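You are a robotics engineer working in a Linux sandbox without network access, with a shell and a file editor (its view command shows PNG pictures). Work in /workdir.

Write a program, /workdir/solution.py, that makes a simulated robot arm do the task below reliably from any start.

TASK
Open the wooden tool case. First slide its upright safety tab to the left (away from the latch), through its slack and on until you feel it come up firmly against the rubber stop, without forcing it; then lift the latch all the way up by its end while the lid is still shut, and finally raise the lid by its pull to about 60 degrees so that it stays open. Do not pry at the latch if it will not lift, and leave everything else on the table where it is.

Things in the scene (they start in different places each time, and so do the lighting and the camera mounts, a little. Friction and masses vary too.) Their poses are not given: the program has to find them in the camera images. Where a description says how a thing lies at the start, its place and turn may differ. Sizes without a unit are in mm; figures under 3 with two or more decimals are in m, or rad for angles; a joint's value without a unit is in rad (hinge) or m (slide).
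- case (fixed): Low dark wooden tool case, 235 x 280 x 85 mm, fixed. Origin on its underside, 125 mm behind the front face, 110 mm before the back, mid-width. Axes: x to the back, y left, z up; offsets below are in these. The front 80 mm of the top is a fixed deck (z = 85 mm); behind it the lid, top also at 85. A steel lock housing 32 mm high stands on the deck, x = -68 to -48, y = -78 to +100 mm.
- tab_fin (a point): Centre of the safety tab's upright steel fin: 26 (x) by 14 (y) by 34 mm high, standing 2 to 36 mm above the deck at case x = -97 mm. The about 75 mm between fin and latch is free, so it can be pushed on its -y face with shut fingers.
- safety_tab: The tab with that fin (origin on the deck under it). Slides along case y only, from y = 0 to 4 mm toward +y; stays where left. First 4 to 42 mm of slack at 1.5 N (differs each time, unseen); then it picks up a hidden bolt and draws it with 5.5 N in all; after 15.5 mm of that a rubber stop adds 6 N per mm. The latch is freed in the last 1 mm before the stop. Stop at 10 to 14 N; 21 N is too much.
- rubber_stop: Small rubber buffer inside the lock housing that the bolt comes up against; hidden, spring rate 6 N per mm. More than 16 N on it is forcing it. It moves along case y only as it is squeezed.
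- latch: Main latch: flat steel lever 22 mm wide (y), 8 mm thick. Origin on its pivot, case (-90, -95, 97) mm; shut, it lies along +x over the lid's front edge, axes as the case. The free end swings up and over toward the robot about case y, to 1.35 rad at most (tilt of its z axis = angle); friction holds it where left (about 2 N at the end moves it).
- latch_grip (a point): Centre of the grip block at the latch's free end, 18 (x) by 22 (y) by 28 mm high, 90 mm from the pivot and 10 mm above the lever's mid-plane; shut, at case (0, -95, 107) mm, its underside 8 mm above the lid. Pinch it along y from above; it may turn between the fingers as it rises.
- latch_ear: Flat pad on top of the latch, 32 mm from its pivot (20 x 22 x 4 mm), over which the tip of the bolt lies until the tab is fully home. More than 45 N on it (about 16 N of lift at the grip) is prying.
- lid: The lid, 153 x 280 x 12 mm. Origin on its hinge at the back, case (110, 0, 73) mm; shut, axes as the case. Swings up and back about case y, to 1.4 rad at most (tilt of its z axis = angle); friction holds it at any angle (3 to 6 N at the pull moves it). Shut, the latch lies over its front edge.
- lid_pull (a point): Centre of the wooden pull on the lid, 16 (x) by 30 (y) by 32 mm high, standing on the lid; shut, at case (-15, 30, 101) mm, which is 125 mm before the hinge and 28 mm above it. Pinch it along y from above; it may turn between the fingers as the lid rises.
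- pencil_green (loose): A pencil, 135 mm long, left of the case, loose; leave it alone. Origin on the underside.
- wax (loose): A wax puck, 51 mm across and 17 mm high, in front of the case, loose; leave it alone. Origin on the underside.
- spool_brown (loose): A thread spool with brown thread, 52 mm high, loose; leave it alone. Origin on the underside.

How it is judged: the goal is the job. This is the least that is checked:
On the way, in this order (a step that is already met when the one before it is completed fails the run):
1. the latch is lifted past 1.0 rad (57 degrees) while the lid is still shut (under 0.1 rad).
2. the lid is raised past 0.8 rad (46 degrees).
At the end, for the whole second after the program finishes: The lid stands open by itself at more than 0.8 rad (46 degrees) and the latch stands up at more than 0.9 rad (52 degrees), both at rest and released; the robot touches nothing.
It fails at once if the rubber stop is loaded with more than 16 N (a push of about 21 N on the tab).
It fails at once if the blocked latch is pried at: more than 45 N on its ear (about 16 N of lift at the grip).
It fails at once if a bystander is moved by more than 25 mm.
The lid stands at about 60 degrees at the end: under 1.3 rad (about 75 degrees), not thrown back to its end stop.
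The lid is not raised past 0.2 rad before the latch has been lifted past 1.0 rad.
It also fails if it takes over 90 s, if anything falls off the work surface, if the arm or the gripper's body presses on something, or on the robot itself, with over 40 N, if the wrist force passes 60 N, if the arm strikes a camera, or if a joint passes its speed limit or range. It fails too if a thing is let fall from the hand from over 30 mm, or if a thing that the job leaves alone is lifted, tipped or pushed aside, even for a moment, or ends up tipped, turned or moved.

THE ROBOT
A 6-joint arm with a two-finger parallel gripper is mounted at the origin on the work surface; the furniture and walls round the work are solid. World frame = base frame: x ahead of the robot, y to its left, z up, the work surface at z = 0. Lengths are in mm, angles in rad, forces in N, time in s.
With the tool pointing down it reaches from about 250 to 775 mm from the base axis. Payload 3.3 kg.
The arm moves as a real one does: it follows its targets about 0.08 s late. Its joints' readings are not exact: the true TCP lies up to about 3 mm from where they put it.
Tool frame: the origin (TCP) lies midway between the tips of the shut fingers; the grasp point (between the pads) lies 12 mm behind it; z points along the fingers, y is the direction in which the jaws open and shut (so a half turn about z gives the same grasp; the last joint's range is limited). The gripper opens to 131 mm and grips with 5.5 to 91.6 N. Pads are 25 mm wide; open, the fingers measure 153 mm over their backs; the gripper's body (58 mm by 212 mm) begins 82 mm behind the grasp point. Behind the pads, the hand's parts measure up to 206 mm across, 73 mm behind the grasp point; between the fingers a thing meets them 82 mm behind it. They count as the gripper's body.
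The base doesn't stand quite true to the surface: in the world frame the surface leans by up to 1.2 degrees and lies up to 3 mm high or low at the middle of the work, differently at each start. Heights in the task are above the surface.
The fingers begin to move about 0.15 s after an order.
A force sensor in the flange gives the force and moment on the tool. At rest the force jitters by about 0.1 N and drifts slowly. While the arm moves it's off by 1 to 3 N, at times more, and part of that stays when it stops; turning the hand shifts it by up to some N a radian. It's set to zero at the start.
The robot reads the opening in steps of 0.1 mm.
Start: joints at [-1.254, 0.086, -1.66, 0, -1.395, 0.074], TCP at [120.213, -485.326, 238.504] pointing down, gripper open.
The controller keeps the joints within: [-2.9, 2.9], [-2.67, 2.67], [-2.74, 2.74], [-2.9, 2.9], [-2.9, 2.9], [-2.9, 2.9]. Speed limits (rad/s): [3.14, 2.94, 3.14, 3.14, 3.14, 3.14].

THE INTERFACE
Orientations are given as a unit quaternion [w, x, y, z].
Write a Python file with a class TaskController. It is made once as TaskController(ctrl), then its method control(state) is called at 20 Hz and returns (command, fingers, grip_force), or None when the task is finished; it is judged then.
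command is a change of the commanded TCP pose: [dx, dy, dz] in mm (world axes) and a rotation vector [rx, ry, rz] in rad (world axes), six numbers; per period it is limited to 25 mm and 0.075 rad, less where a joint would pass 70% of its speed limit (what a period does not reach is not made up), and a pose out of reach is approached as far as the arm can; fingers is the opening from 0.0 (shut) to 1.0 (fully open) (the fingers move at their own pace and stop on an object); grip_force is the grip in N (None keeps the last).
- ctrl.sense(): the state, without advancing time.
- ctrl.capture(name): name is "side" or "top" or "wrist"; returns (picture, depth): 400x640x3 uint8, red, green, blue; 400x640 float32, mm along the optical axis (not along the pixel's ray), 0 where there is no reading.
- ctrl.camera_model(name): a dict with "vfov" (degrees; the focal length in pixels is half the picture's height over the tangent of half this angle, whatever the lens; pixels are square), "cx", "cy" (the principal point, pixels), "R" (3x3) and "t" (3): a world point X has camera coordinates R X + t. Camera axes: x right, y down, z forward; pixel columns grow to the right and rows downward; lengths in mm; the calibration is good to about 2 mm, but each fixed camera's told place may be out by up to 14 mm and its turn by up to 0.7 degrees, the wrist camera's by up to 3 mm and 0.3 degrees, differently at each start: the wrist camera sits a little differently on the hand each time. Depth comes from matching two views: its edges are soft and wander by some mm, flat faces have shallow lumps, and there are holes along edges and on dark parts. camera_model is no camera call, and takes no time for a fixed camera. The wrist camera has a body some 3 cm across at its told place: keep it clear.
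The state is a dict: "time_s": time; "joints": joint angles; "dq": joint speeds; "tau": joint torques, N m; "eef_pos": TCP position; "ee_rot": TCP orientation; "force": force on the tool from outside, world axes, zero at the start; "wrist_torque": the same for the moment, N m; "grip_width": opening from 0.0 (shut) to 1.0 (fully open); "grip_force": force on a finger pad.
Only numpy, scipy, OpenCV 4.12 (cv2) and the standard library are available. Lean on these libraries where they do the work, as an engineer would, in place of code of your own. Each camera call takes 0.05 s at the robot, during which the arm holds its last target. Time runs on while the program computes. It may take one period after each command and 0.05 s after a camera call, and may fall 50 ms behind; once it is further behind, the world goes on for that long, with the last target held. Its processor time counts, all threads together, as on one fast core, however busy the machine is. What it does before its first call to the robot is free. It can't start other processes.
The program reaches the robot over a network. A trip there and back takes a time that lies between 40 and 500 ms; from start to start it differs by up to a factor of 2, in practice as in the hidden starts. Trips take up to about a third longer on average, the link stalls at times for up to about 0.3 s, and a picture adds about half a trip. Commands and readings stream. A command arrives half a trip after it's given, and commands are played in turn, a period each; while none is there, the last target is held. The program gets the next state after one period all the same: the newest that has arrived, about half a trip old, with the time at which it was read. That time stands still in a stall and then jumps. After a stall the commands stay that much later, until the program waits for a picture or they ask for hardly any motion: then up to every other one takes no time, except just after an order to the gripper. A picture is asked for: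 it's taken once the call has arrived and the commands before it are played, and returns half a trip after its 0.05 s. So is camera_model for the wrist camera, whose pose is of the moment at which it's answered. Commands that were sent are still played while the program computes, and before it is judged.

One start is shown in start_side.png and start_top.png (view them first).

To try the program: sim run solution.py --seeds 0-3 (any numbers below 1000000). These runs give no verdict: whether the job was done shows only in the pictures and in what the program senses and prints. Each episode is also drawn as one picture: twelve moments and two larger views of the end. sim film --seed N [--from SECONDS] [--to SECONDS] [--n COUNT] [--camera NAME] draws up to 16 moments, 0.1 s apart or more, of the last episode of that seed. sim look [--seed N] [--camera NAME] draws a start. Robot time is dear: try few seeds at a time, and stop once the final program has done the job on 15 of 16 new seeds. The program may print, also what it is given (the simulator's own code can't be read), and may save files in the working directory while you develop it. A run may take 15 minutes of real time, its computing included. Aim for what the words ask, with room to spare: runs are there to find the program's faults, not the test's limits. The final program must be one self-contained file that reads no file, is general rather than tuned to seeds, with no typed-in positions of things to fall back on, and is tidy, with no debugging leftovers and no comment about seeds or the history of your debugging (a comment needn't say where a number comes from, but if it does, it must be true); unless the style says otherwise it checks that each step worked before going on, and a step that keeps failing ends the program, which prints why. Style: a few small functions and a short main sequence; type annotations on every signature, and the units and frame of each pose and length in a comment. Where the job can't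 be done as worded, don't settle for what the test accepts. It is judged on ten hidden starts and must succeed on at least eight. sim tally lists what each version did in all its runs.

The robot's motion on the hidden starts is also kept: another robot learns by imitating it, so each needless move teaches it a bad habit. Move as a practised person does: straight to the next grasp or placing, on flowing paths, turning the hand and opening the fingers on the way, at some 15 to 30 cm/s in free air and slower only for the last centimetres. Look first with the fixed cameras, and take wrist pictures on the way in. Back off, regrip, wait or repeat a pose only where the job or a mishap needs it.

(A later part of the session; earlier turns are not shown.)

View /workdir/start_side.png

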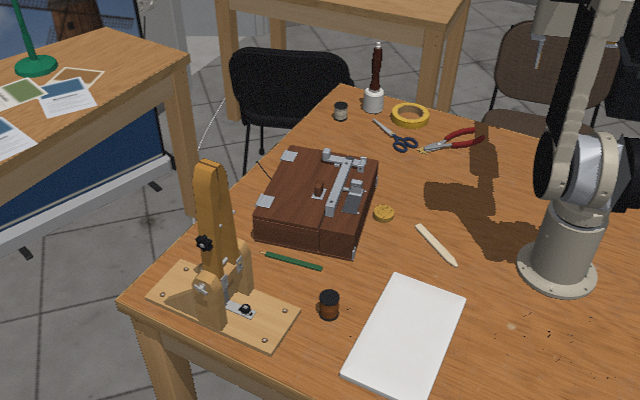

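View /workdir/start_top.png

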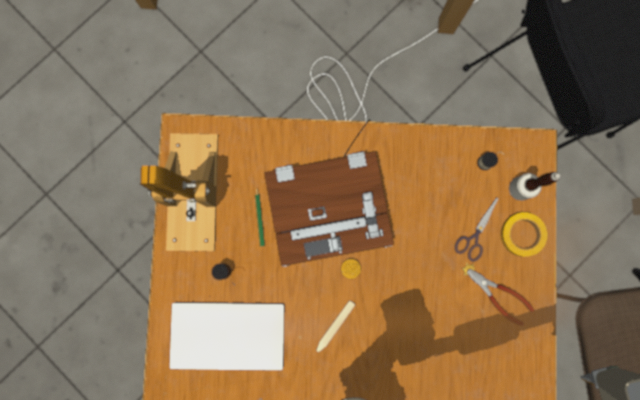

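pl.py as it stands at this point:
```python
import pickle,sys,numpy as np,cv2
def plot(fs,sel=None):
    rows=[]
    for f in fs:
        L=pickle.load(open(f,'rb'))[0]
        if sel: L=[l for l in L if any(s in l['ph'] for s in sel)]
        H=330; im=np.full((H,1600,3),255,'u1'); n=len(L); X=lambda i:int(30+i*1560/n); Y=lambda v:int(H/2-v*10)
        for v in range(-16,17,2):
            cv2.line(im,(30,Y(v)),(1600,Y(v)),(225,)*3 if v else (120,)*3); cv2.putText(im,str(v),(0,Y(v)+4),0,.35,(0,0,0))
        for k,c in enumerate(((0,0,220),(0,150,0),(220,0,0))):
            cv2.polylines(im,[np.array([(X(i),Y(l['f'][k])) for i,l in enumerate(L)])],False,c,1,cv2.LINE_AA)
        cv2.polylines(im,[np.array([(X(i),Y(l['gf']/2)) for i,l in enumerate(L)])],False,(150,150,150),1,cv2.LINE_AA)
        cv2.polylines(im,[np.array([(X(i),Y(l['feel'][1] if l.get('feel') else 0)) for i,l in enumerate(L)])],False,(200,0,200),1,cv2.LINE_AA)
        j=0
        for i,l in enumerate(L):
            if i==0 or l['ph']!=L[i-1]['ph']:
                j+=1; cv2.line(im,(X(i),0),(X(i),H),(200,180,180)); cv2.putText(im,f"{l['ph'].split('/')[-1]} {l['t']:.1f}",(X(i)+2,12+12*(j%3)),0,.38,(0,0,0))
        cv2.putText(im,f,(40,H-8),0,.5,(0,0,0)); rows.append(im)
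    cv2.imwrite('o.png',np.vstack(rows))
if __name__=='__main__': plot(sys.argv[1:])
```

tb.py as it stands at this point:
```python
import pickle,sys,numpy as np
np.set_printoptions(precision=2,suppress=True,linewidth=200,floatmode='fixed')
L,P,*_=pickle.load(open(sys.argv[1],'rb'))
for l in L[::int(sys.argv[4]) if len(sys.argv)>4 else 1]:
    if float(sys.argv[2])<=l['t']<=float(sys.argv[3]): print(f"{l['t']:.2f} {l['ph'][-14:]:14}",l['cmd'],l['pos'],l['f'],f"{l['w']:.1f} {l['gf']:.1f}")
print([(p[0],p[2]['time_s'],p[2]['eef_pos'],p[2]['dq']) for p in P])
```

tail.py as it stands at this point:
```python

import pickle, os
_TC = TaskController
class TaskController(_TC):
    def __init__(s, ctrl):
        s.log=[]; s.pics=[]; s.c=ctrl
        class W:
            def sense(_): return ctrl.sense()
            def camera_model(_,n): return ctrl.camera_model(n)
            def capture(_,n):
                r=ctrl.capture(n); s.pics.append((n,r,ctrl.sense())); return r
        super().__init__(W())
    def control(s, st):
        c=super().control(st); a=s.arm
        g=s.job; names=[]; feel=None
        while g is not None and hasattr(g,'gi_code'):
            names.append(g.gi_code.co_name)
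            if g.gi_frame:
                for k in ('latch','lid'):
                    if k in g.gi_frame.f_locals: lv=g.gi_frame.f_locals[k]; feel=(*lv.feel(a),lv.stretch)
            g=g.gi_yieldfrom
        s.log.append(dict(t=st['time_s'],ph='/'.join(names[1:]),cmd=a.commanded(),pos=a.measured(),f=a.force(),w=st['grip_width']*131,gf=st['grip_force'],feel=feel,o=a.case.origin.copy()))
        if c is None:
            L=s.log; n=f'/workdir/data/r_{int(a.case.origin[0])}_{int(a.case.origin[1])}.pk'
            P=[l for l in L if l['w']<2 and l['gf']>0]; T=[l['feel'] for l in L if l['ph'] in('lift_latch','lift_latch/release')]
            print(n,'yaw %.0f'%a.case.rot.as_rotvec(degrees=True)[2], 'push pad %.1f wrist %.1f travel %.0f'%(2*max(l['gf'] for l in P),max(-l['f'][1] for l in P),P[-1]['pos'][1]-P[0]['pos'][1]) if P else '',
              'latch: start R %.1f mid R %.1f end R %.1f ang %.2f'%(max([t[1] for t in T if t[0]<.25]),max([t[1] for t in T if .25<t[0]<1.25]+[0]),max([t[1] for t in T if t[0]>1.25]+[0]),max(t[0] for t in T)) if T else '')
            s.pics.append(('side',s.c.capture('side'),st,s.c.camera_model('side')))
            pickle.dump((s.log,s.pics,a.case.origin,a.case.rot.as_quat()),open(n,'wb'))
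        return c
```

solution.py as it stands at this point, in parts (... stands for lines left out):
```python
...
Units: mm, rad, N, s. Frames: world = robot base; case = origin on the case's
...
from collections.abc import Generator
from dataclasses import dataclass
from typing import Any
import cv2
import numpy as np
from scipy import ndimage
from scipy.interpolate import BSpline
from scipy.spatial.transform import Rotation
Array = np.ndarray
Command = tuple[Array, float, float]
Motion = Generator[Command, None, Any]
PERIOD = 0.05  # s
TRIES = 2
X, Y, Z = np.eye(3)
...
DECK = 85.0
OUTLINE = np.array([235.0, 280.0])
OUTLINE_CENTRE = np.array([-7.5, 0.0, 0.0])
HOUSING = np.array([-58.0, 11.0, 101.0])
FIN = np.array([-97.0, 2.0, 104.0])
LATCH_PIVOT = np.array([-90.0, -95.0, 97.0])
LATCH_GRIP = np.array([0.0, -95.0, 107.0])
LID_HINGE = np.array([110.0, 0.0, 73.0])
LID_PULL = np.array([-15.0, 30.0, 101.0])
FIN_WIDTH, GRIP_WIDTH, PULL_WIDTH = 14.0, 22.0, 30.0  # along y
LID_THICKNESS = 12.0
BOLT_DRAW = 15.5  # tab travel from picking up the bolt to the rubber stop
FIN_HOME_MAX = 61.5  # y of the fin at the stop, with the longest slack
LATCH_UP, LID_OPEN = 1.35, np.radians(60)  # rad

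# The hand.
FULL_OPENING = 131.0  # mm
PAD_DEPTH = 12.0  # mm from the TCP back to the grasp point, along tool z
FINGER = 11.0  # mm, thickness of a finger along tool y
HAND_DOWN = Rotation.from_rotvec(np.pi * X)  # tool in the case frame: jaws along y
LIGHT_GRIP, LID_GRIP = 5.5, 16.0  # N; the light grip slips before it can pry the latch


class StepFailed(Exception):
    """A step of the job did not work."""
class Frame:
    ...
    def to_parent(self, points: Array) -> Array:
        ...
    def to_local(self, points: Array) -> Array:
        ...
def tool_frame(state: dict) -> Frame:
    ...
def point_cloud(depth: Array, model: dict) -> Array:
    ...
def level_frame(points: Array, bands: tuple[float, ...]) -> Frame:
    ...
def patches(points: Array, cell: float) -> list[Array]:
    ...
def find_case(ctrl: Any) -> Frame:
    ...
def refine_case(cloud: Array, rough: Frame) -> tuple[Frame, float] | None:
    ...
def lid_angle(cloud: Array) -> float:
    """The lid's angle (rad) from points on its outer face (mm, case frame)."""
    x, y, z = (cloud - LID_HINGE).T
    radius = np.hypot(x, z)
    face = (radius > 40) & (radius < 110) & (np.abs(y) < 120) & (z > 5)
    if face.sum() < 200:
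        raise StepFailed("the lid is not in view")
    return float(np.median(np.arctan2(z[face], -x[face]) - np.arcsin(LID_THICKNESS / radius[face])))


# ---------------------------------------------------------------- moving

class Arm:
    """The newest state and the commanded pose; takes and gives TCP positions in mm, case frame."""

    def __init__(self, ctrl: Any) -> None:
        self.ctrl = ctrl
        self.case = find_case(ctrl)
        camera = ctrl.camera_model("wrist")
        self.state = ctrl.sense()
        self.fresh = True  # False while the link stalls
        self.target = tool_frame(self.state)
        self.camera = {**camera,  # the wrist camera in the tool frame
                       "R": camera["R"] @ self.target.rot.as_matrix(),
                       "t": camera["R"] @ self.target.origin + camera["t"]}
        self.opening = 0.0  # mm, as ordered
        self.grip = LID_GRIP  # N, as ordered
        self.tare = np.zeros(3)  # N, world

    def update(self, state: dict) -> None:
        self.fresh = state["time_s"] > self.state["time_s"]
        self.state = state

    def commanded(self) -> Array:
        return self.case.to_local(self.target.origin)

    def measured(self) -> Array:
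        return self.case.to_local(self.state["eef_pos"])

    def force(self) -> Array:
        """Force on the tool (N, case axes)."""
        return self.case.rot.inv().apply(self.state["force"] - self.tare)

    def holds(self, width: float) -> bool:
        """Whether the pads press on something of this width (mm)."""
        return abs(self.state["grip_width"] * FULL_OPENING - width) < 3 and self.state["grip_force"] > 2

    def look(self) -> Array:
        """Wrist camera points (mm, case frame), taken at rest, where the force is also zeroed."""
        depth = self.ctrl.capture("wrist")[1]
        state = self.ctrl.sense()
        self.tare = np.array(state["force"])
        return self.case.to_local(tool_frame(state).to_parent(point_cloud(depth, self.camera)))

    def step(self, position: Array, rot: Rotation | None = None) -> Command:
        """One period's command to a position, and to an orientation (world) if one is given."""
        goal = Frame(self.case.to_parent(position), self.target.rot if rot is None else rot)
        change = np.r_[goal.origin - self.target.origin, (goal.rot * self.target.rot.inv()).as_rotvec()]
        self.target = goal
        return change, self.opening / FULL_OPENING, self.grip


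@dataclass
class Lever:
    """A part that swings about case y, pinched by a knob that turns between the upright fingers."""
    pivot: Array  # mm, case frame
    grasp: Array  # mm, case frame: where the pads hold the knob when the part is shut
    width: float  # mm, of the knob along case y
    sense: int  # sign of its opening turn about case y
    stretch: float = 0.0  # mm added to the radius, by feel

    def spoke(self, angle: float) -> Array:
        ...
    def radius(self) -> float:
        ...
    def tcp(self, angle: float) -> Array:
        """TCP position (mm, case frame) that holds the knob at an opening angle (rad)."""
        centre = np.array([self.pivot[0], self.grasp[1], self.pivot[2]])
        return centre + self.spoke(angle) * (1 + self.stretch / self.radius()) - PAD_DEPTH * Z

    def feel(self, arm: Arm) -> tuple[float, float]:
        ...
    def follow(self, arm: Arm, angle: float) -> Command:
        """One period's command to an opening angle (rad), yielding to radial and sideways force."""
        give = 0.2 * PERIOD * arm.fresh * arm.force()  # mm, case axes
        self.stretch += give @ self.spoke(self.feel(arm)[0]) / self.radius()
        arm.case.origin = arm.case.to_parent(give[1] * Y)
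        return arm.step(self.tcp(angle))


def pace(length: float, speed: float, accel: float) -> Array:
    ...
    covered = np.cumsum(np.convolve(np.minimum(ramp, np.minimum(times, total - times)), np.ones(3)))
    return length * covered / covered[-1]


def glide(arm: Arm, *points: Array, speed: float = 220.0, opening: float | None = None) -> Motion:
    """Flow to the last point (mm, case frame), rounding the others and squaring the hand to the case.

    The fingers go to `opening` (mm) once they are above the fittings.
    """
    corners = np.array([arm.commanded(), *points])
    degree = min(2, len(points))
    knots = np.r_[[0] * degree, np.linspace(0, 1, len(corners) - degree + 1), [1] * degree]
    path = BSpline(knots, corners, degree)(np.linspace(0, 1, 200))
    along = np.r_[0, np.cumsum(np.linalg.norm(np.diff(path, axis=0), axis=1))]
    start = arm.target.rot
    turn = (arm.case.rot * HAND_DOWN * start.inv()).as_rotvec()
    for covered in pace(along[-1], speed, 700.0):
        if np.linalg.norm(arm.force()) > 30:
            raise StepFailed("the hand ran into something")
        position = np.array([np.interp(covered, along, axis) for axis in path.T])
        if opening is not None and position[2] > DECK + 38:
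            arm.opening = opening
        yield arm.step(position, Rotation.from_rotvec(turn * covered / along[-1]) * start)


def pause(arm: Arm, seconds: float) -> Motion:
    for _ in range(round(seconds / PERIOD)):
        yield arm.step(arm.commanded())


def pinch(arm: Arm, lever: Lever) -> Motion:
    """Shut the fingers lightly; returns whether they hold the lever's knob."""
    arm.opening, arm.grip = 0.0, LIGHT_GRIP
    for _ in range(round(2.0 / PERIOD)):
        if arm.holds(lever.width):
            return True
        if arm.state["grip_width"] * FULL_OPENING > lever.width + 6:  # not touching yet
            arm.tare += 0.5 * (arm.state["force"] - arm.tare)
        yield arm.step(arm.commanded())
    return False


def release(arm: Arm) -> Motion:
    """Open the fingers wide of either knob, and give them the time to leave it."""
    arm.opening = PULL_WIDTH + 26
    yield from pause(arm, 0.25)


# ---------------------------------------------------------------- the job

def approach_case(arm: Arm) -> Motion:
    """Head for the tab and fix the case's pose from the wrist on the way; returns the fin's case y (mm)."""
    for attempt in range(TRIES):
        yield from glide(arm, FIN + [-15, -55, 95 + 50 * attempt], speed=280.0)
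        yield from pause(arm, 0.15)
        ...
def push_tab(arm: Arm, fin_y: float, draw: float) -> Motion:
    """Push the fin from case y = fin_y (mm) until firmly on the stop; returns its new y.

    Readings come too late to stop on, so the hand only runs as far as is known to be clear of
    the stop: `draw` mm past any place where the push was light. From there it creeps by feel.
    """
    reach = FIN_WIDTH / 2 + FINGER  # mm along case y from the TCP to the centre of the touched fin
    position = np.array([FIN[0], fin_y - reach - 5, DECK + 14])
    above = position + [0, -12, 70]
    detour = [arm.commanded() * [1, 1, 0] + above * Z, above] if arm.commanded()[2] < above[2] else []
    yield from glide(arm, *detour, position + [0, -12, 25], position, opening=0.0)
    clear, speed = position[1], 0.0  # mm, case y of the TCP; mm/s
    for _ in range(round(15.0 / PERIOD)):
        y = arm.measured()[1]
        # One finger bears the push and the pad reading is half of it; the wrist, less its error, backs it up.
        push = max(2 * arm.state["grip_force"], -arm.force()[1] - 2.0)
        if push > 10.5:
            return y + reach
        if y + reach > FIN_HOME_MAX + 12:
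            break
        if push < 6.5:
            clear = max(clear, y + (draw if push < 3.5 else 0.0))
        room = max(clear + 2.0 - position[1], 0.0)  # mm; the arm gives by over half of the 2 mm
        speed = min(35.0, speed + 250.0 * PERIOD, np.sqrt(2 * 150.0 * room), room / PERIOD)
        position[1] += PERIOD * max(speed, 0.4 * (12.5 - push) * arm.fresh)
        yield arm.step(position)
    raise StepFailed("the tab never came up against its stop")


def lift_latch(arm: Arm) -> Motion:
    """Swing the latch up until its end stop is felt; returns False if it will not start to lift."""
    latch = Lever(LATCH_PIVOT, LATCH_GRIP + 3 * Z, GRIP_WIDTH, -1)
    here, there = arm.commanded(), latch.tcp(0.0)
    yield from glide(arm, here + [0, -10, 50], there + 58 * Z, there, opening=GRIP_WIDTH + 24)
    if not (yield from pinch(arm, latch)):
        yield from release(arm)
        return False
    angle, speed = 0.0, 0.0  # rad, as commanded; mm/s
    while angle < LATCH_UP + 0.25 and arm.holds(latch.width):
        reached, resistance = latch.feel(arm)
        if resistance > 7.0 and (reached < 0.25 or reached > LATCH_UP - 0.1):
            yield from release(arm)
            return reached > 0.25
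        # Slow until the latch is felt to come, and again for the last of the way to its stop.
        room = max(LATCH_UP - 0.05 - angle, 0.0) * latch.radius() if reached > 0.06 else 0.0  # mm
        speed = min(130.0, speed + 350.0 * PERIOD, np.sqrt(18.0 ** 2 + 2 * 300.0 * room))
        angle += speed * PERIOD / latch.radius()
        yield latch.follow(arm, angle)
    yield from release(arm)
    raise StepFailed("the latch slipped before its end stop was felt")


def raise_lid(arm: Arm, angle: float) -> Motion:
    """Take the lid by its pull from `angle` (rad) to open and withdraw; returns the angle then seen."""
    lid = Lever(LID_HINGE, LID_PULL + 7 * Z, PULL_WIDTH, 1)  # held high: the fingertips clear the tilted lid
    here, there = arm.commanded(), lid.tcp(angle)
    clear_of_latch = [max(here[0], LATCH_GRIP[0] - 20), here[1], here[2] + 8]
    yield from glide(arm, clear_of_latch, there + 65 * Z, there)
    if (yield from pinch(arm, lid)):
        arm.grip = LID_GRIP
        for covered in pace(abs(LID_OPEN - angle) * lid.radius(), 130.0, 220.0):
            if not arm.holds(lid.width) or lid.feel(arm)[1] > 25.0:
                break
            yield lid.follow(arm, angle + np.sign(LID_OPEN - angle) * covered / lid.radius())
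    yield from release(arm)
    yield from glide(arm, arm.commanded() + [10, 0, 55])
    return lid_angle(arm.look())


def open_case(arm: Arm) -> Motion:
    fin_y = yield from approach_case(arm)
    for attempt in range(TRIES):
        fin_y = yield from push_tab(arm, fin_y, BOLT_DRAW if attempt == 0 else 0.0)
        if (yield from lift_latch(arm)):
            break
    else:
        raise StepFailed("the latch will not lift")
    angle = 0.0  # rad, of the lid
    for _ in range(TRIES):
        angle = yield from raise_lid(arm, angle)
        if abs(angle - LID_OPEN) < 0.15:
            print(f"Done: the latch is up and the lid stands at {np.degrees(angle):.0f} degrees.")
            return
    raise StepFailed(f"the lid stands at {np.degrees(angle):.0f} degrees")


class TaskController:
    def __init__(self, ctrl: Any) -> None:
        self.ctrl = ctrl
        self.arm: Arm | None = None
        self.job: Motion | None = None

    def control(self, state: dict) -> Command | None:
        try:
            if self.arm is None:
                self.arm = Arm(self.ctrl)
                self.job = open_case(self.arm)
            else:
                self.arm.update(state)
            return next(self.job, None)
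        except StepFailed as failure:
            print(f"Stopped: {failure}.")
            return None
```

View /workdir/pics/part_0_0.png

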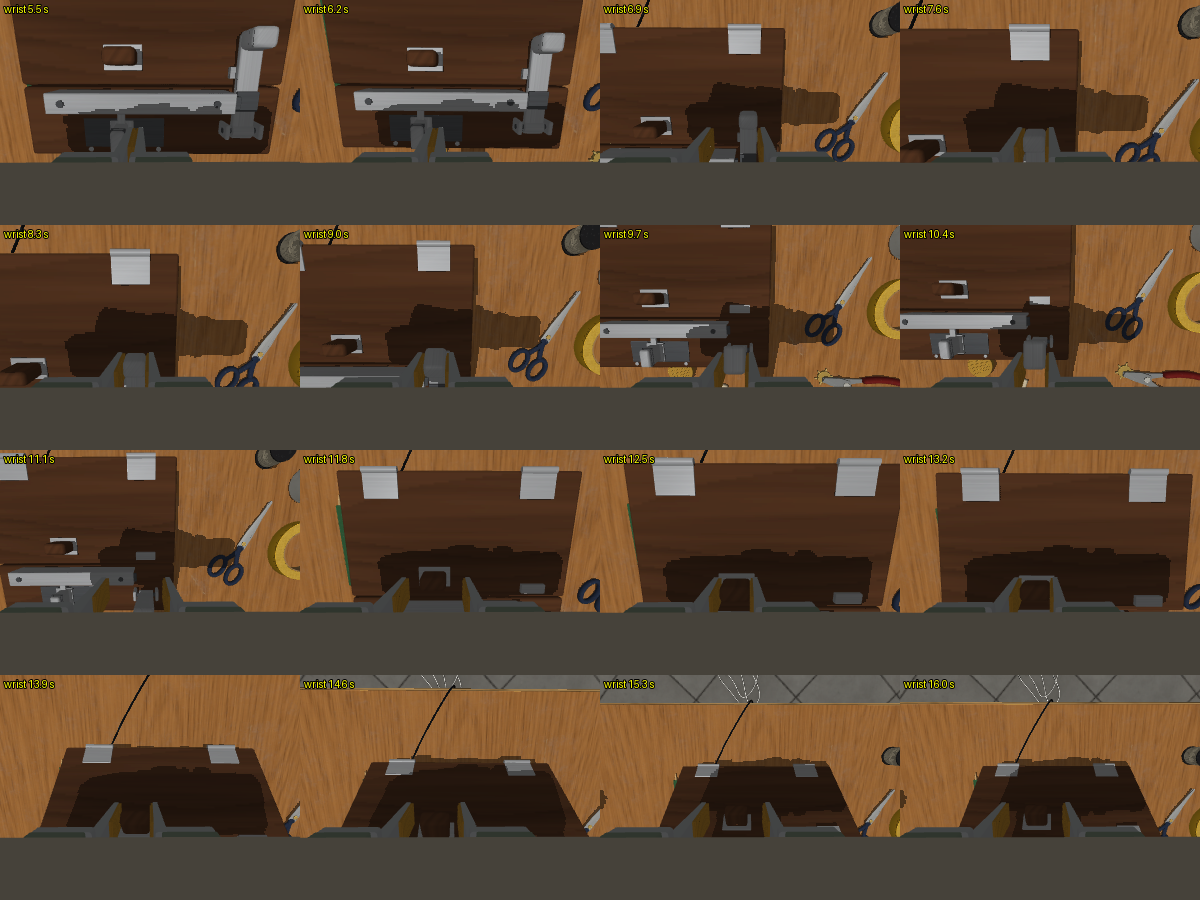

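```bash
cd /workdir; python3 - <<'E'
s=open('solution.py').read()
def rep(a,b):
    global s
    assert s.count(a)==1,a
    s=s.replace(a,b)
def between(a,b,new):
    global s
    i=s.index(a); j=s.index(b,i); s=s[:i]+new+s[j:]
rep("FULL_OPENING = 131.0  # mm\n","FULL_OPENING = 131.0  # mm\nCLEAR_OPENING = 56.0  # mm, wide of either knob\n")
between("    def holds(self","    def look(",'''    def gap(self) -> float:
        """The measured opening (mm)."""
        return self.state["grip_width"] * FULL_OPENING

    def holds(self, width: float) -> bool:
        """Whether the pads press on something of this width (mm), if perhaps off centre."""
        return width - 3 < self.gap() < width + 10 and self.state["grip_force"] > 2

''')
rep("    stretch: float = 0.0  # mm added to the radius, by feel\n","    stretch: float = 0.0  # mm added to the radius, by feel\n    shift: float = 0.0  # mm added along case y, by feel\n")
rep("self.grasp[1], self.pivot[2]])","self.grasp[1] + self.shift, self.pivot[2]])")
rep("        arm.case.origin = arm.case.to_parent(give[1] * Y)\n","        self.shift += give[1]\n")
between("def pinch(","# ---------------------------------------------------------------- the job",'''def pinch(arm: Arm, lever: Lever, angle: float) -> Motion:
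    """Shut the fingers lightly on the knob at `angle` (rad) and centre on it; returns whether they hold it."""
    arm.opening, arm.grip = 0.0, LIGHT_GRIP
    for _ in range(round(4.0 / PERIOD)):
        if arm.holds(lever.width) and arm.gap() < lever.width + 4:
            return True
        if arm.gap() > lever.width + 14:  # not touching yet
            arm.tare += 0.5 * (arm.state["force"] - arm.tare)
        yield lever.follow(arm, angle)
    return False


def release(arm: Arm) -> Motion:
    """Open the fingers, and give them the time to leave the knob."""
    arm.opening = CLEAR_OPENING
    yield from pause(arm, 0.25)


''')
between("    clear, speed = position[1]","def raise_lid",'''    clear, speed = position[1], 0.0  # mm, case y of the TCP; mm/s
    heavy = 0  # readings so far with the bolt's drag
    for _ in range(round(25.0 / PERIOD)):
        y = arm.measured()[1]
        # The pad reading is half of a push on one finger; the wrist force, less its error, backs it up.
        push = max(2 * arm.state["grip_force"], -arm.force()[1] - 2.0)
        if push > 11.0 and y > position[1] - 5:
            return y + reach
        if y + reach > FIN_HOME_MAX + 12:
            break
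        heavy += arm.fresh and push > 4.0
        if push < 6.5:
            clear = max(clear, y + (draw if push < 3.0 and heavy < 3 else 0.0))
        room = max(clear + 2.0 - position[1], 0.0)  # mm; the arm's give takes up most of the 2 mm
        speed = min(35.0, speed + 250.0 * PERIOD, np.sqrt(2 * 150.0 * room), room / PERIOD)
        position[1] += PERIOD * max(speed, 0.7 * arm.fresh)
        yield arm.step(position)
    raise StepFailed("the tab never came up against its stop")


def lift_latch(arm: Arm) -> Motion:
    """Swing the latch up until its end stop is felt; returns False if it will not start to lift."""
    latch = Lever(LATCH_PIVOT, LATCH_GRIP + 3 * Z, GRIP_WIDTH, -1)
    here, there = arm.commanded(), latch.tcp(0.0)
    yield from glide(arm, here + [0, -9, 2], here + [0, -14, 48], there + 64 * Z, there, opening=CLEAR_OPENING)
    if not (yield from pinch(arm, latch, 0.0)):
        yield from release(arm)
        return False
    angle, speed = 0.0, 0.0  # rad, as commanded; mm/s
    while arm.holds(latch.width):
        reached, resistance = latch.feel(arm)
        blocked = reached < 0.1 and resistance > 7.5
        if blocked or (reached > LATCH_UP - 0.07 and resistance > 6.0) or reached > LATCH_UP + 0.15:
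            yield from release(arm)
            return not blocked
        if angle > LATCH_UP + 0.4:
            break
        # Slow until the latch is felt to come, and again for the last of the way to its stop.
        room = max(LATCH_UP - 0.05 - angle, 0.0) * latch.radius() if reached > 0.06 else 0.0  # mm
        speed = min(130.0, speed + 350.0 * PERIOD, np.sqrt(18.0 ** 2 + 2 * 300.0 * room))
        angle += speed * PERIOD / latch.radius()
        yield latch.follow(arm, angle)
    yield from release(arm)
    raise StepFailed("the latch slipped before its end stop was felt")


''')
rep("push > 11.0 and y > position[1] - 5:","push > 11.0:")
between("    if (yield from pinch(arm, lid))","    yield from release(arm)\n    yield from glide(arm, arm.comm",'''    if (yield from pinch(arm, lid, angle)):
        arm.grip = LID_GRIP
        swing = (LID_OPEN - angle) * 1.05  # rad; the lid lags a little as the pull creeps in the pads
        for covered in pace(abs(swing) * lid.radius(), 130.0, 220.0):
            if not arm.holds(lid.width) or lid.feel(arm)[1] > 25.0:
                break
            yield lid.follow(arm, angle + np.sign(swing) * covered / lid.radius())
''')
open('solution.py','w').write(s)
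E
sed -i "s/l\['ph'\] in('lift_latch','lift_latch\/release')/l['ph'] in('lift_latch','lift_latch\/release\/pause')/" tail.py
cat > slow.py <<'E'

_T2=TaskController
class TaskController(_T2):
    q=[]
    def control(s,st):
        s.q.append(st)
        return super().control(s.q[max(0,len(s.q)-8)])
E
cat solution.py tail.py slow.py > dev_slow.py
sed 's/        if push > 11.0:/        if push > 11.0 or (draw and heavy > 3 and not arm.__dict__.setdefault("x",0)):/; s/^    heavy = 0 /    heavy = 0 /' solution.py | sed 's/(draw and heavy > 3 and/(draw and heavy > 0 and/; s/speed = min(35.0/speed = min(15.0/' | cat - tail.py > dev_block.py
rm data/r_*; sim run dev_slow.py --seeds 4-5; sim run dev_block.py --seeds 6-7; python3 pl.py $(ls -tr data/r_*)
```

View /workdir/o.png

```text
seed 4: ran (21.93 s)
  peaks (forces smoothed over 0.04 s; joint_speed as a share of its limit): {'wrist_N': 12.37, 'joint_speed': 0.23}
  printed:
    Done: the latch is up and the lid stands at 62 degrees.
    /workdir/data/r_594_19.pk yaw -15 push pad 12.0 wrist 11.9 travel 48 latch: start R 4.8 mid R 5.5 end R 11.8 ang 1.40
seed 5: ran (22.41 s, 0.05 s of it while the program computed)
  peaks (forces smoothed over 0.04 s; joint_speed as a share of its limit): {'wrist_N': 13.96, 'joint_speed': 0.21}
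  printed:
    Done: the latch is up and the lid stands at 61 degrees.
    /workdir/data/r_570_-32.pk yaw -2 push pad 11.8 wrist 11.0 travel 53 latch: start R 4.9 mid R 5.2 end R 10.7 ang 1.44
seed 4 drawn, picture: /workdir/pics/film_17_4.png
seed 5 drawn, picture: /workdir/pics/film_17_5.png
2 run
seed 6: ran (27.97 s)
  peaks (forces smoothed over 0.04 s; joint_speed as a share of its limit): {'wrist_N': 15.17, 'joint_speed': 0.24}
  printed:
    Done: the latch is up and the lid stands at 60 degrees.
    /workdir/data/r_584_106.pk yaw -4 push pad 11.4 wrist 11.1 travel 43 latch: start R 10.6 mid R 5.2 end R 11.2 ang 1.41
seed 7: ran (26.72 s)
  peaks (forces smoothed over 0.04 s; joint_speed as a share of its limit): {'wrist_N': 15.02, 'joint_speed': 0.25}
  printed:
    Done: the latch is up and the lid stands at 61 degrees.
    /workdir/data/r_541_30.pk yaw -30 push pad 11.3 wrist 11.4 travel 38 latch: start R 10.2 mid R 5.7 end R 10.4 ang 1.39
seed 6 drawn, picture: /workdir/pics/film_19_6.png
seed 7 drawn, picture: /workdir/pics/film_19_7.png
2 run
```

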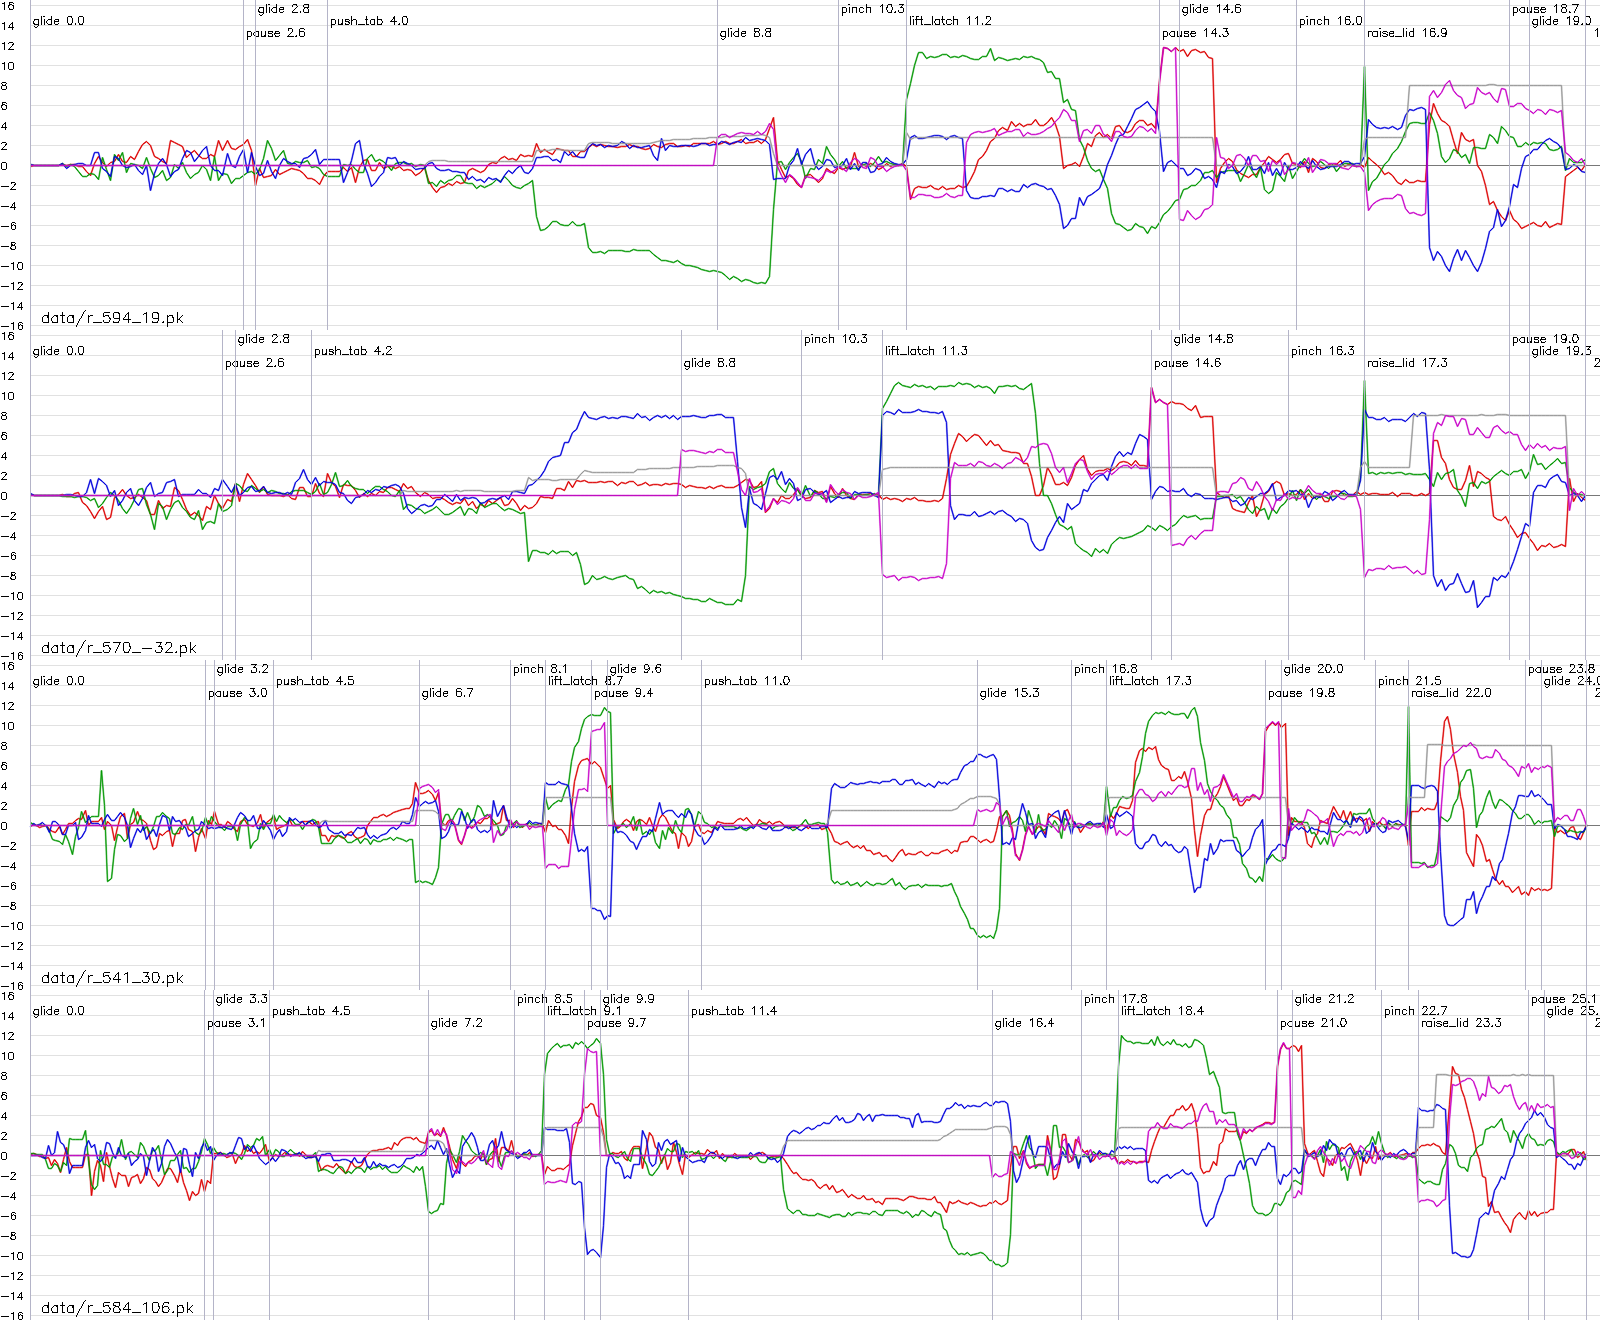

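```bash
cd /workdir; python3 tb.py data/r_541_30.pk 0.8 1.7 | cut -c1-110; python3 - <<'E'
s=open('solution.py').read()
def rep(a,b):
    global s
    assert s.count(a)==1,a
    s=s.replace(a,b)
rep("        self.case = find_case(ctrl)\n","        self.case = Frame(np.zeros(3), Rotation.identity())  # until the case is found\n")
rep("def open_case(arm: Arm) -> Motion:\n",'def open_case(arm: Arm) -> Motion:\n    """The main sequence."""\n    arm.case = find_case(arm.ctrl)\n')
rep("def pause(arm: Arm, seconds: float) -> Motion:\n",'def pause(arm: Arm, seconds: float) -> Motion:\n    """Hold the commanded pose."""\n')
rep("            return y + reach\n",'            print(f"The tab is on its stop at {push:.1f} N.")\n            return y + reach\n')
rep("""    position = np.array([FIN[0], fin_y - reach - 5, DECK + 14])
    above = position + [0, -12, 70]
""","""    position = np.array([FIN[0], fin_y - reach - 5, DECK + 14])  # mm, case frame: TCP beside the fin
    above = position + [0, -12, 70]  # coming back from the latch, the way leads over the fittings
""")
rep("    here, there = arm.commanded(), latch.tcp(0.0)\n","    here, there = arm.commanded(), latch.tcp(0.0)  # mm, case frame\n")
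rep("    here, there = arm.commanded(), lid.tcp(angle)\n","    here, there = arm.commanded(), lid.tcp(angle)  # mm, case frame\n")
rep("    clear_of_latch = [max(here[0], LATCH_GRIP[0] - 20), here[1], here[2] + 8]","    clear_of_latch = np.array([max(here[0], LATCH_GRIP[0] - 20), here[1], here[2] + 8])")
rep('''    def commanded(self) -> Array:
''','''    def commanded(self) -> Array:
        """The TCP's target (mm, case frame)."""
''')
rep('''    def measured(self) -> Array:
''','''    def measured(self) -> Array:
        """The TCP as last read (mm, case frame)."""
''')
rep('''    The fingers go to `opening` (mm) once''','''    `speed` is in mm/s. The fingers go to `opening` (mm) once''')
rep("            return not blocked\n",'            print("The latch is blocked." if blocked else f"The latch is up; its stop resists with {resistance:.1f} N.")\n            return not blocked\n')
rep('f"Done: the latch is up and the lid stands','f"Done: the lid stands')
s=s[:s.index("class TaskController:")]+'''class TaskController:
    def __init__(self, ctrl: Any) -> None:
        self.arm = Arm(ctrl)
        self.job = open_case(self.arm)

    def control(self, state: dict) -> Command | None:
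        self.arm.update(state)
        try:
            return next(self.job, None)
        except StepFailed as failure:
            print(f"Stopped: {failure}.")
            return None
'''
open('solution.py','w').write(s)
E
sed -n '/^# -* moving/,$p' solution.py; sim run solution.py --seeds 100-103
```

```text
0.81 ach_case/glide [-124.63 -585.70  233.39] [-125.78 -649.02  239.21] [-0.19 -1.64 -0.03] 103.8 0.0
0.87 ach_case/glide [-124.31 -572.17  232.52] [-125.80 -640.47  238.14] [-0.94 -1.96 -0.91] 90.5 0.0
0.91 ach_case/glide [-123.99 -558.63  231.65] [-125.80 -632.96  237.35] [-0.46 -0.95 -0.90] 80.8 0.0
0.97 ach_case/glide [-123.67 -545.10  230.77] [-125.66 -620.82  236.45] [ 0.10 -1.64 -0.08] 67.2 0.0
1.01 ach_case/glide [-123.34 -531.56  229.90] [-125.42 -611.02  235.87] [ 0.19 -2.90 -0.03] 57.4 0.0
1.06 ach_case/glide [-123.02 -518.03  229.02] [-125.11 -598.28  235.15] [ 0.41 -1.13  0.24] 45.8 0.0
1.12 ach_case/glide [-122.70 -504.49  228.15] [-124.82 -582.56  234.30] [ 0.68 -0.21 -1.47] 32.1 0.0
1.15 ach_case/glide [-122.38 -490.96  227.28] [-124.63 -573.43  233.81] [ 0.60  1.36 -1.23] 24.3 0.0
1.21 ach_case/glide [-122.06 -477.43  226.40] [-124.29 -557.47  232.93] [ 1.44  0.24 -0.54] 10.7 0.0
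1.26 ach_case/glide [-121.74 -463.89  225.53] [-123.97 -543.88  232.13] [-0.01  0.53  0.97] 3.8 0.0
1.27 ach_case/glide [-121.42 -450.36  224.66] [-123.84 -539.34  231.87] [0.36 0.88 0.18] 2.6 0.0
1.27 ach_case/glide [-121.10 -436.82  223.78] [-123.84 -539.34  231.87] [0.36 0.88 0.18] 2.6 0.0
1.27 ach_case/glide [-120.78 -423.29  222.91] [-123.84 -539.34  231.87] [0.36 0.88 0.18] 2.6 0.0
1.46 ach_case/glide [-120.46 -409.75  222.03] [-122.76 -493.14  229.06] [ 0.79  5.43 -0.14] 0.5 0.0
1.52 ach_case/glide [-120.14 -396.22  221.16] [-122.70 -489.43  229.23] [-0.49  2.00  0.53] 0.5 0.0
1.57 ach_case/glide [-119.82 -382.68  220.29] [-121.97 -487.59  229.10] [ 0.32 -5.61  1.08] 0.5 0.0
1.60 ach_case/glide [-119.49 -369.15  219.41] [-121.22 -482.97  228.45] [-0.01 -5.39  0.44] 0.5 0.0
1.64 ach_case/glide [-119.17 -355.61  218.54] [-120.67 -473.81  227.20] [-1.50 -2.44  0.47] 0.5 0.0
[('top', 0.1833, array([ 120.18, -485.10,  238.08]), array([-0.00,  0.00, -0.00, -0.00, -0.00, -0.00])), ('wri
# ---------------------------------------------------------------- moving

class Arm:
    """The newest state and the commanded pose; takes and gives TCP positions in mm, case frame."""

    def __init__(self, ctrl: Any) -> None:
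        self.ctrl = ctrl
        self.case = Frame(np.zeros(3), Rotation.identity())  # until the case is found
        camera = ctrl.camera_model("wrist")
        self.state = ctrl.sense()
        self.fresh = True  # False while the link stalls
        self.target = tool_frame(self.state)
        self.camera = {**camera,  # the wrist camera in the tool frame
                       "R": camera["R"] @ self.target.rot.as_matrix(),
                       "t": camera["R"] @ self.target.origin + camera["t"]}
        self.opening = 0.0  # mm, as ordered
        self.grip = LID_GRIP  # N, as ordered
        self.tare = np.zeros(3)  # N, world

    def update(self, state: dict) -> None:
        self.fresh = state["time_s"] > self.state["time_s"]
        self.state = state

    def commanded(self) -> Array:
        """The TCP's target (mm, case frame)."""
        return self.case.to_local(self.target.origin)

    def measured(self) -> Array:
        """The TCP as last read (mm, case frame)."""
        return self.case.to_local(self.state["eef_pos"])

    def force(self) -> Array:
        """Force on the tool (N, case axes)."""
        return self.case.rot.inv().apply(self.state["force"] - self.tare)

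    def gap(self) -> float:
        """The measured opening (mm)."""
        return self.state["grip_width"] * FULL_OPENING

    def holds(self, width: float) -> bool:
        """Whether the pads press on something of this width (mm), if perhaps off centre."""
        return width - 3 < self.gap() < width + 10 and self.state["grip_force"] > 2

    def look(self) -> Array:
        """Wrist camera points (mm, case frame), taken at rest, where the force is also zeroed."""
        depth = self.ctrl.capture("wrist")[1]
        state = self.ctrl.sense()
        self.tare = np.array(state["force"])
        return self.case.to_local(tool_frame(state).to_parent(point_cloud(depth, self.camera)))

    def step(self, position: Array, rot: Rotation | None = None) -> Command:
        """One period's command to a position, and to an orientation (world) if one is given."""
        goal = Frame(self.case.to_parent(position), self.target.rot if rot is None else rot)
        change = np.r_[goal.origin - self.target.origin, (goal.rot * self.target.rot.inv()).as_rotvec()]
        self.target = goal
        return change, self.opening / FULL_OPENING, self.grip


@dataclass
class Lever:
    """A part that swings about case y, pinched by a knob that turns between the upright fingers."""
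    pivot: Array  # mm, case frame
    grasp: Array  # mm, case frame: where the pads hold the knob when the part is shut
    width: float  # mm, of the knob along case y
    sense: int  # sign of its opening turn about case y
    stretch: float = 0.0  # mm added to the radius, by feel
    shift: float = 0.0  # mm added along case y, by feel

    def spoke(self, angle: float) -> Array:
        """From the pivot's axis to the grasp (mm, case axes) at an opening angle (rad)."""
        return Rotation.from_rotvec(self.sense * angle * Y).apply((self.grasp - self.pivot) * [1, 0, 1])

    def radius(self) -> float:
        """Of the grasp's arc (mm)."""
        return float(np.linalg.norm(self.spoke(0.0)))

    def tcp(self, angle: float) -> Array:
        """TCP position (mm, case frame) that holds the knob at an opening angle (rad)."""
        centre = np.array([self.pivot[0], self.grasp[1] + self.shift, self.pivot[2]])
        return centre + self.spoke(angle) * (1 + self.stretch / self.radius()) - PAD_DEPTH * Z

    def feel(self, arm: Arm) -> tuple[float, float]:
        """The opening angle (rad) the hand has reached, and the force (N) that resists opening."""
        shut, now = self.spoke(0.0), (arm.measured() + PAD_DEPTH * Z - self.pivot) * [1, 0, 1]
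        angle = self.sense * np.arctan2(np.cross(shut, now)[1], shut @ now)
        return angle, -arm.force() @ np.cross(self.sense * Y, now) / np.linalg.norm(now)

    def follow(self, arm: Arm, angle: float) -> Command:
        """One period's command to an opening angle (rad), yielding to radial and sideways force."""
        give = 0.2 * PERIOD * arm.fresh * arm.force()  # mm, case axes
        self.stretch += give @ self.spoke(self.feel(arm)[0]) / self.radius()
        self.shift += give[1]
        return arm.step(self.tcp(angle))


def pace(length: float, speed: float, accel: float) -> Array:
    """Distance (mm) covered after each period of a smooth move from rest to rest (mm/s, mm/s^2)."""
    ramp = min(speed / accel, np.sqrt(length / accel))  # s
    total = ramp + length / (accel * ramp)
    times = np.linspace(0, total, int(np.ceil(total / PERIOD)) + 2)[1:-1]
    covered = np.cumsum(np.convolve(np.minimum(ramp, np.minimum(times, total - times)), np.ones(3)))
    return length * covered / covered[-1]


def glide(arm: Arm, *points: Array, speed: float = 220.0, opening: float | None = None) -> Motion:
    """Flow to the last point (mm, case frame), rounding the others and squaring the hand to the case.

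    `speed` is in mm/s. The fingers go to `opening` (mm) once they are above the fittings.
    """
    corners = np.array([arm.commanded(), *points])
    degree = min(2, len(points))
    knots = np.r_[[0] * degree, np.linspace(0, 1, len(corners) - degree + 1), [1] * degree]
    path = BSpline(knots, corners, degree)(np.linspace(0, 1, 200))
    along = np.r_[0, np.cumsum(np.linalg.norm(np.diff(path, axis=0), axis=1))]
    start = arm.target.rot
    turn = (arm.case.rot * HAND_DOWN * start.inv()).as_rotvec()
    for covered in pace(along[-1], speed, 700.0):
        if np.linalg.norm(arm.force()) > 30:
            raise StepFailed("the hand ran into something")
        position = np.array([np.interp(covered, along, axis) for axis in path.T])
        if opening is not None and position[2] > DECK + 38:
            arm.opening = opening
        yield arm.step(position, Rotation.from_rotvec(turn * covered / along[-1]) * start)


def pause(arm: Arm, seconds: float) -> Motion:
    """Hold the commanded pose."""
    for _ in range(round(seconds / PERIOD)):
        yield arm.step(arm.commanded())


def pinch(arm: Arm, lever: Lever, angle: float) -> Motion:
    """Shut the fingers lightly on the knob at `angle` (rad) and centre on it; returns whether they hold it."""
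    arm.opening, arm.grip = 0.0, LIGHT_GRIP
    for _ in range(round(4.0 / PERIOD)):
        if arm.holds(lever.width) and arm.gap() < lever.width + 4:
            return True
        if arm.gap() > lever.width + 14:  # not touching yet
            arm.tare += 0.5 * (arm.state["force"] - arm.tare)
        yield lever.follow(arm, angle)
    return False


def release(arm: Arm) -> Motion:
    """Open the fingers, and give them the time to leave the knob."""
    arm.opening = CLEAR_OPENING
    yield from pause(arm, 0.25)


# ---------------------------------------------------------------- the job

def approach_case(arm: Arm) -> Motion:
    """Head for the tab and fix the case's pose from the wrist on the way; returns the fin's case y (mm)."""
    for attempt in range(TRIES):
        yield from glide(arm, FIN + [-15, -55, 95 + 50 * attempt], speed=280.0)
        yield from pause(arm, 0.15)
        found = refine_case(arm.look(), arm.case)
        if found:
            arm.case, fin_y = found
            return fin_y
    raise StepFailed("the wrist camera does not show the housing, fin, latch and pull as described")


def push_tab(arm: Arm, fin_y: float, draw: float) -> Motion:
    """Push the fin from case y = fin_y (mm) until firmly on the stop; returns its new y.

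    Readings come too late to stop on, so the hand only runs as far as is known to be clear of
    the stop: `draw` mm past any place where the push was light. From there it creeps by feel.
    """
    reach = FIN_WIDTH / 2 + FINGER  # mm along case y from the TCP to the centre of the touched fin
    position = np.array([FIN[0], fin_y - reach - 5, DECK + 14])  # mm, case frame: TCP beside the fin
    above = position + [0, -12, 70]  # coming back from the latch, the way leads over the fittings
    detour = [arm.commanded() * [1, 1, 0] + above * Z, above] if arm.commanded()[2] < above[2] else []
    yield from glide(arm, *detour, position + [0, -12, 25], position, opening=0.0)
    clear, speed = position[1], 0.0  # mm, case y of the TCP; mm/s
    heavy = 0  # readings so far with the bolt's drag
    for _ in range(round(25.0 / PERIOD)):
        y = arm.measured()[1]
        # The pad reading is half of a push on one finger; the wrist force, less its error, backs it up.
        push = max(2 * arm.state["grip_force"], -arm.force()[1] - 2.0)
        if push > 11.0:
            print(f"The tab is on its stop at {push:.1f} N.")
            return y + reach
        if y + reach > FIN_HOME_MAX + 12:
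            break
        heavy += arm.fresh and push > 4.0
        if push < 6.5:
            clear = max(clear, y + (draw if push < 3.0 and heavy < 3 else 0.0))
        room = max(clear + 2.0 - position[1], 0.0)  # mm; the arm's give takes up most of the 2 mm
        speed = min(35.0, speed + 250.0 * PERIOD, np.sqrt(2 * 150.0 * room), room / PERIOD)
        position[1] += PERIOD * max(speed, 0.7 * arm.fresh)
        yield arm.step(position)
    raise StepFailed("the tab never came up against its stop")


def lift_latch(arm: Arm) -> Motion:
    """Swing the latch up until its end stop is felt; returns False if it will not start to lift."""
    latch = Lever(LATCH_PIVOT, LATCH_GRIP + 3 * Z, GRIP_WIDTH, -1)
    here, there = arm.commanded(), latch.tcp(0.0)  # mm, case frame
    yield from glide(arm, here + [0, -9, 2], here + [0, -14, 48], there + 64 * Z, there, opening=CLEAR_OPENING)
    if not (yield from pinch(arm, latch, 0.0)):
        yield from release(arm)
        return False
    angle, speed = 0.0, 0.0  # rad, as commanded; mm/s
    while arm.holds(latch.width):
        reached, resistance = latch.feel(arm)
        blocked = reached < 0.1 and resistance > 7.5
        if blocked or (reached > LATCH_UP - 0.07 and resistance > 6.0) or reached > LATCH_UP + 0.15:
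            yield from release(arm)
            print("The latch is blocked." if blocked else f"The latch is up; its stop resists with {resistance:.1f} N.")
            return not blocked
        if angle > LATCH_UP + 0.4:
            break
        # Slow until the latch is felt to come, and again for the last of the way to its stop.
        room = max(LATCH_UP - 0.05 - angle, 0.0) * latch.radius() if reached > 0.06 else 0.0  # mm
        speed = min(130.0, speed + 350.0 * PERIOD, np.sqrt(18.0 ** 2 + 2 * 300.0 * room))
        angle += speed * PERIOD / latch.radius()
        yield latch.follow(arm, angle)
    yield from release(arm)
    raise StepFailed("the latch slipped before its end stop was felt")


def raise_lid(arm: Arm, angle: float) -> Motion:
    """Take the lid by its pull from `angle` (rad) to open and withdraw; returns the angle then seen."""
    lid = Lever(LID_HINGE, LID_PULL + 7 * Z, PULL_WIDTH, 1)  # held high: the fingertips clear the tilted lid
    here, there = arm.commanded(), lid.tcp(angle)  # mm, case frame
    clear_of_latch = np.array([max(here[0], LATCH_GRIP[0] - 20), here[1], here[2] + 8])
    yield from glide(arm, clear_of_latch, there + 65 * Z, there)
    if (yield from pinch(arm, lid, angle)):
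        arm.grip = LID_GRIP
        swing = (LID_OPEN - angle) * 1.05  # rad; the lid lags a little as the pull creeps in the pads
        for covered in pace(abs(swing) * lid.radius(), 130.0, 220.0):
            if not arm.holds(lid.width) or lid.feel(arm)[1] > 25.0:
                break
            yield lid.follow(arm, angle + np.sign(swing) * covered / lid.radius())
    yield from release(arm)
    yield from glide(arm, arm.commanded() + [10, 0, 55])
    return lid_angle(arm.look())


def open_case(arm: Arm) -> Motion:
    """The main sequence."""
    arm.case = find_case(arm.ctrl)
    fin_y = yield from approach_case(arm)
    for attempt in range(TRIES):
        fin_y = yield from push_tab(arm, fin_y, BOLT_DRAW if attempt == 0 else 0.0)
        if (yield from lift_latch(arm)):
            break
    else:
        raise StepFailed("the latch will not lift")
    angle = 0.0  # rad, of the lid
    for _ in range(TRIES):
        angle = yield from raise_lid(arm, angle)
        if abs(angle - LID_OPEN) < 0.15:
            print(f"Done: the lid stands at {np.degrees(angle):.0f} degrees.")
            return
    raise StepFailed(f"the lid stands at {np.degrees(angle):.0f} degrees")


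class TaskController:
    def __init__(self, ctrl: Any) -> None:
        self.arm = Arm(ctrl)
        self.job = open_case(self.arm)

    def control(self, state: dict) -> Command | None:
        self.arm.update(state)
        try:
            return next(self.job, None)
        except StepFailed as failure:
            print(f"Stopped: {failure}.")
            return None
seed 100: ran (20.29 s)
  peaks (forces smoothed over 0.04 s; joint_speed as a share of its limit): {'wrist_N': 13.38, 'joint_speed': 0.23}
  printed:
    The tab is on its stop at 11.1 N.
    The latch is up; its stop resists with 9.2 N.
    Done: the lid stands at 60 degrees.
seed 101: ran (20.09 s, 0.05 s of it while the program computed)
  peaks (forces smoothed over 0.04 s; joint_speed as a share of its limit): {'wrist_N': 13.42, 'joint_speed': 0.21}
  printed:
    The tab is on its stop at 11.1 N.
    The latch is up; its stop resists with 9.3 N.
    Done: the lid stands at 61 degrees.
seed 102: ran (18.82 s)
  peaks (forces smoothed over 0.04 s; joint_speed as a share of its limit): {'wrist_N': 13.37, 'joint_speed': 0.25}
  printed:
    The tab is on its stop at 11.1 N.
    The latch is up; its stop resists with 12.9 N.
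    Done: the lid stands at 62 degrees.
seed 103: ran (20.06 s)
  peaks (forces smoothed over 0.04 s; joint_speed as a share of its limit): {'wrist_N': 14.37, 'joint_speed': 0.24}
  printed:
    The tab is on its stop at 11.0 N.
    The latch is up; its stop resists with 13.0 N.
    Done: the lid stands at 61 degrees.
seed 100 drawn, picture: /workdir/pics/film_23_100.png
seed 101 drawn, picture: /workdir/pics/film_23_101.png
seed 102 drawn, picture: /workdir/pics/film_23_102.png
seed 103 drawn, picture: /workdir/pics/film_23_103.png
4 run
```

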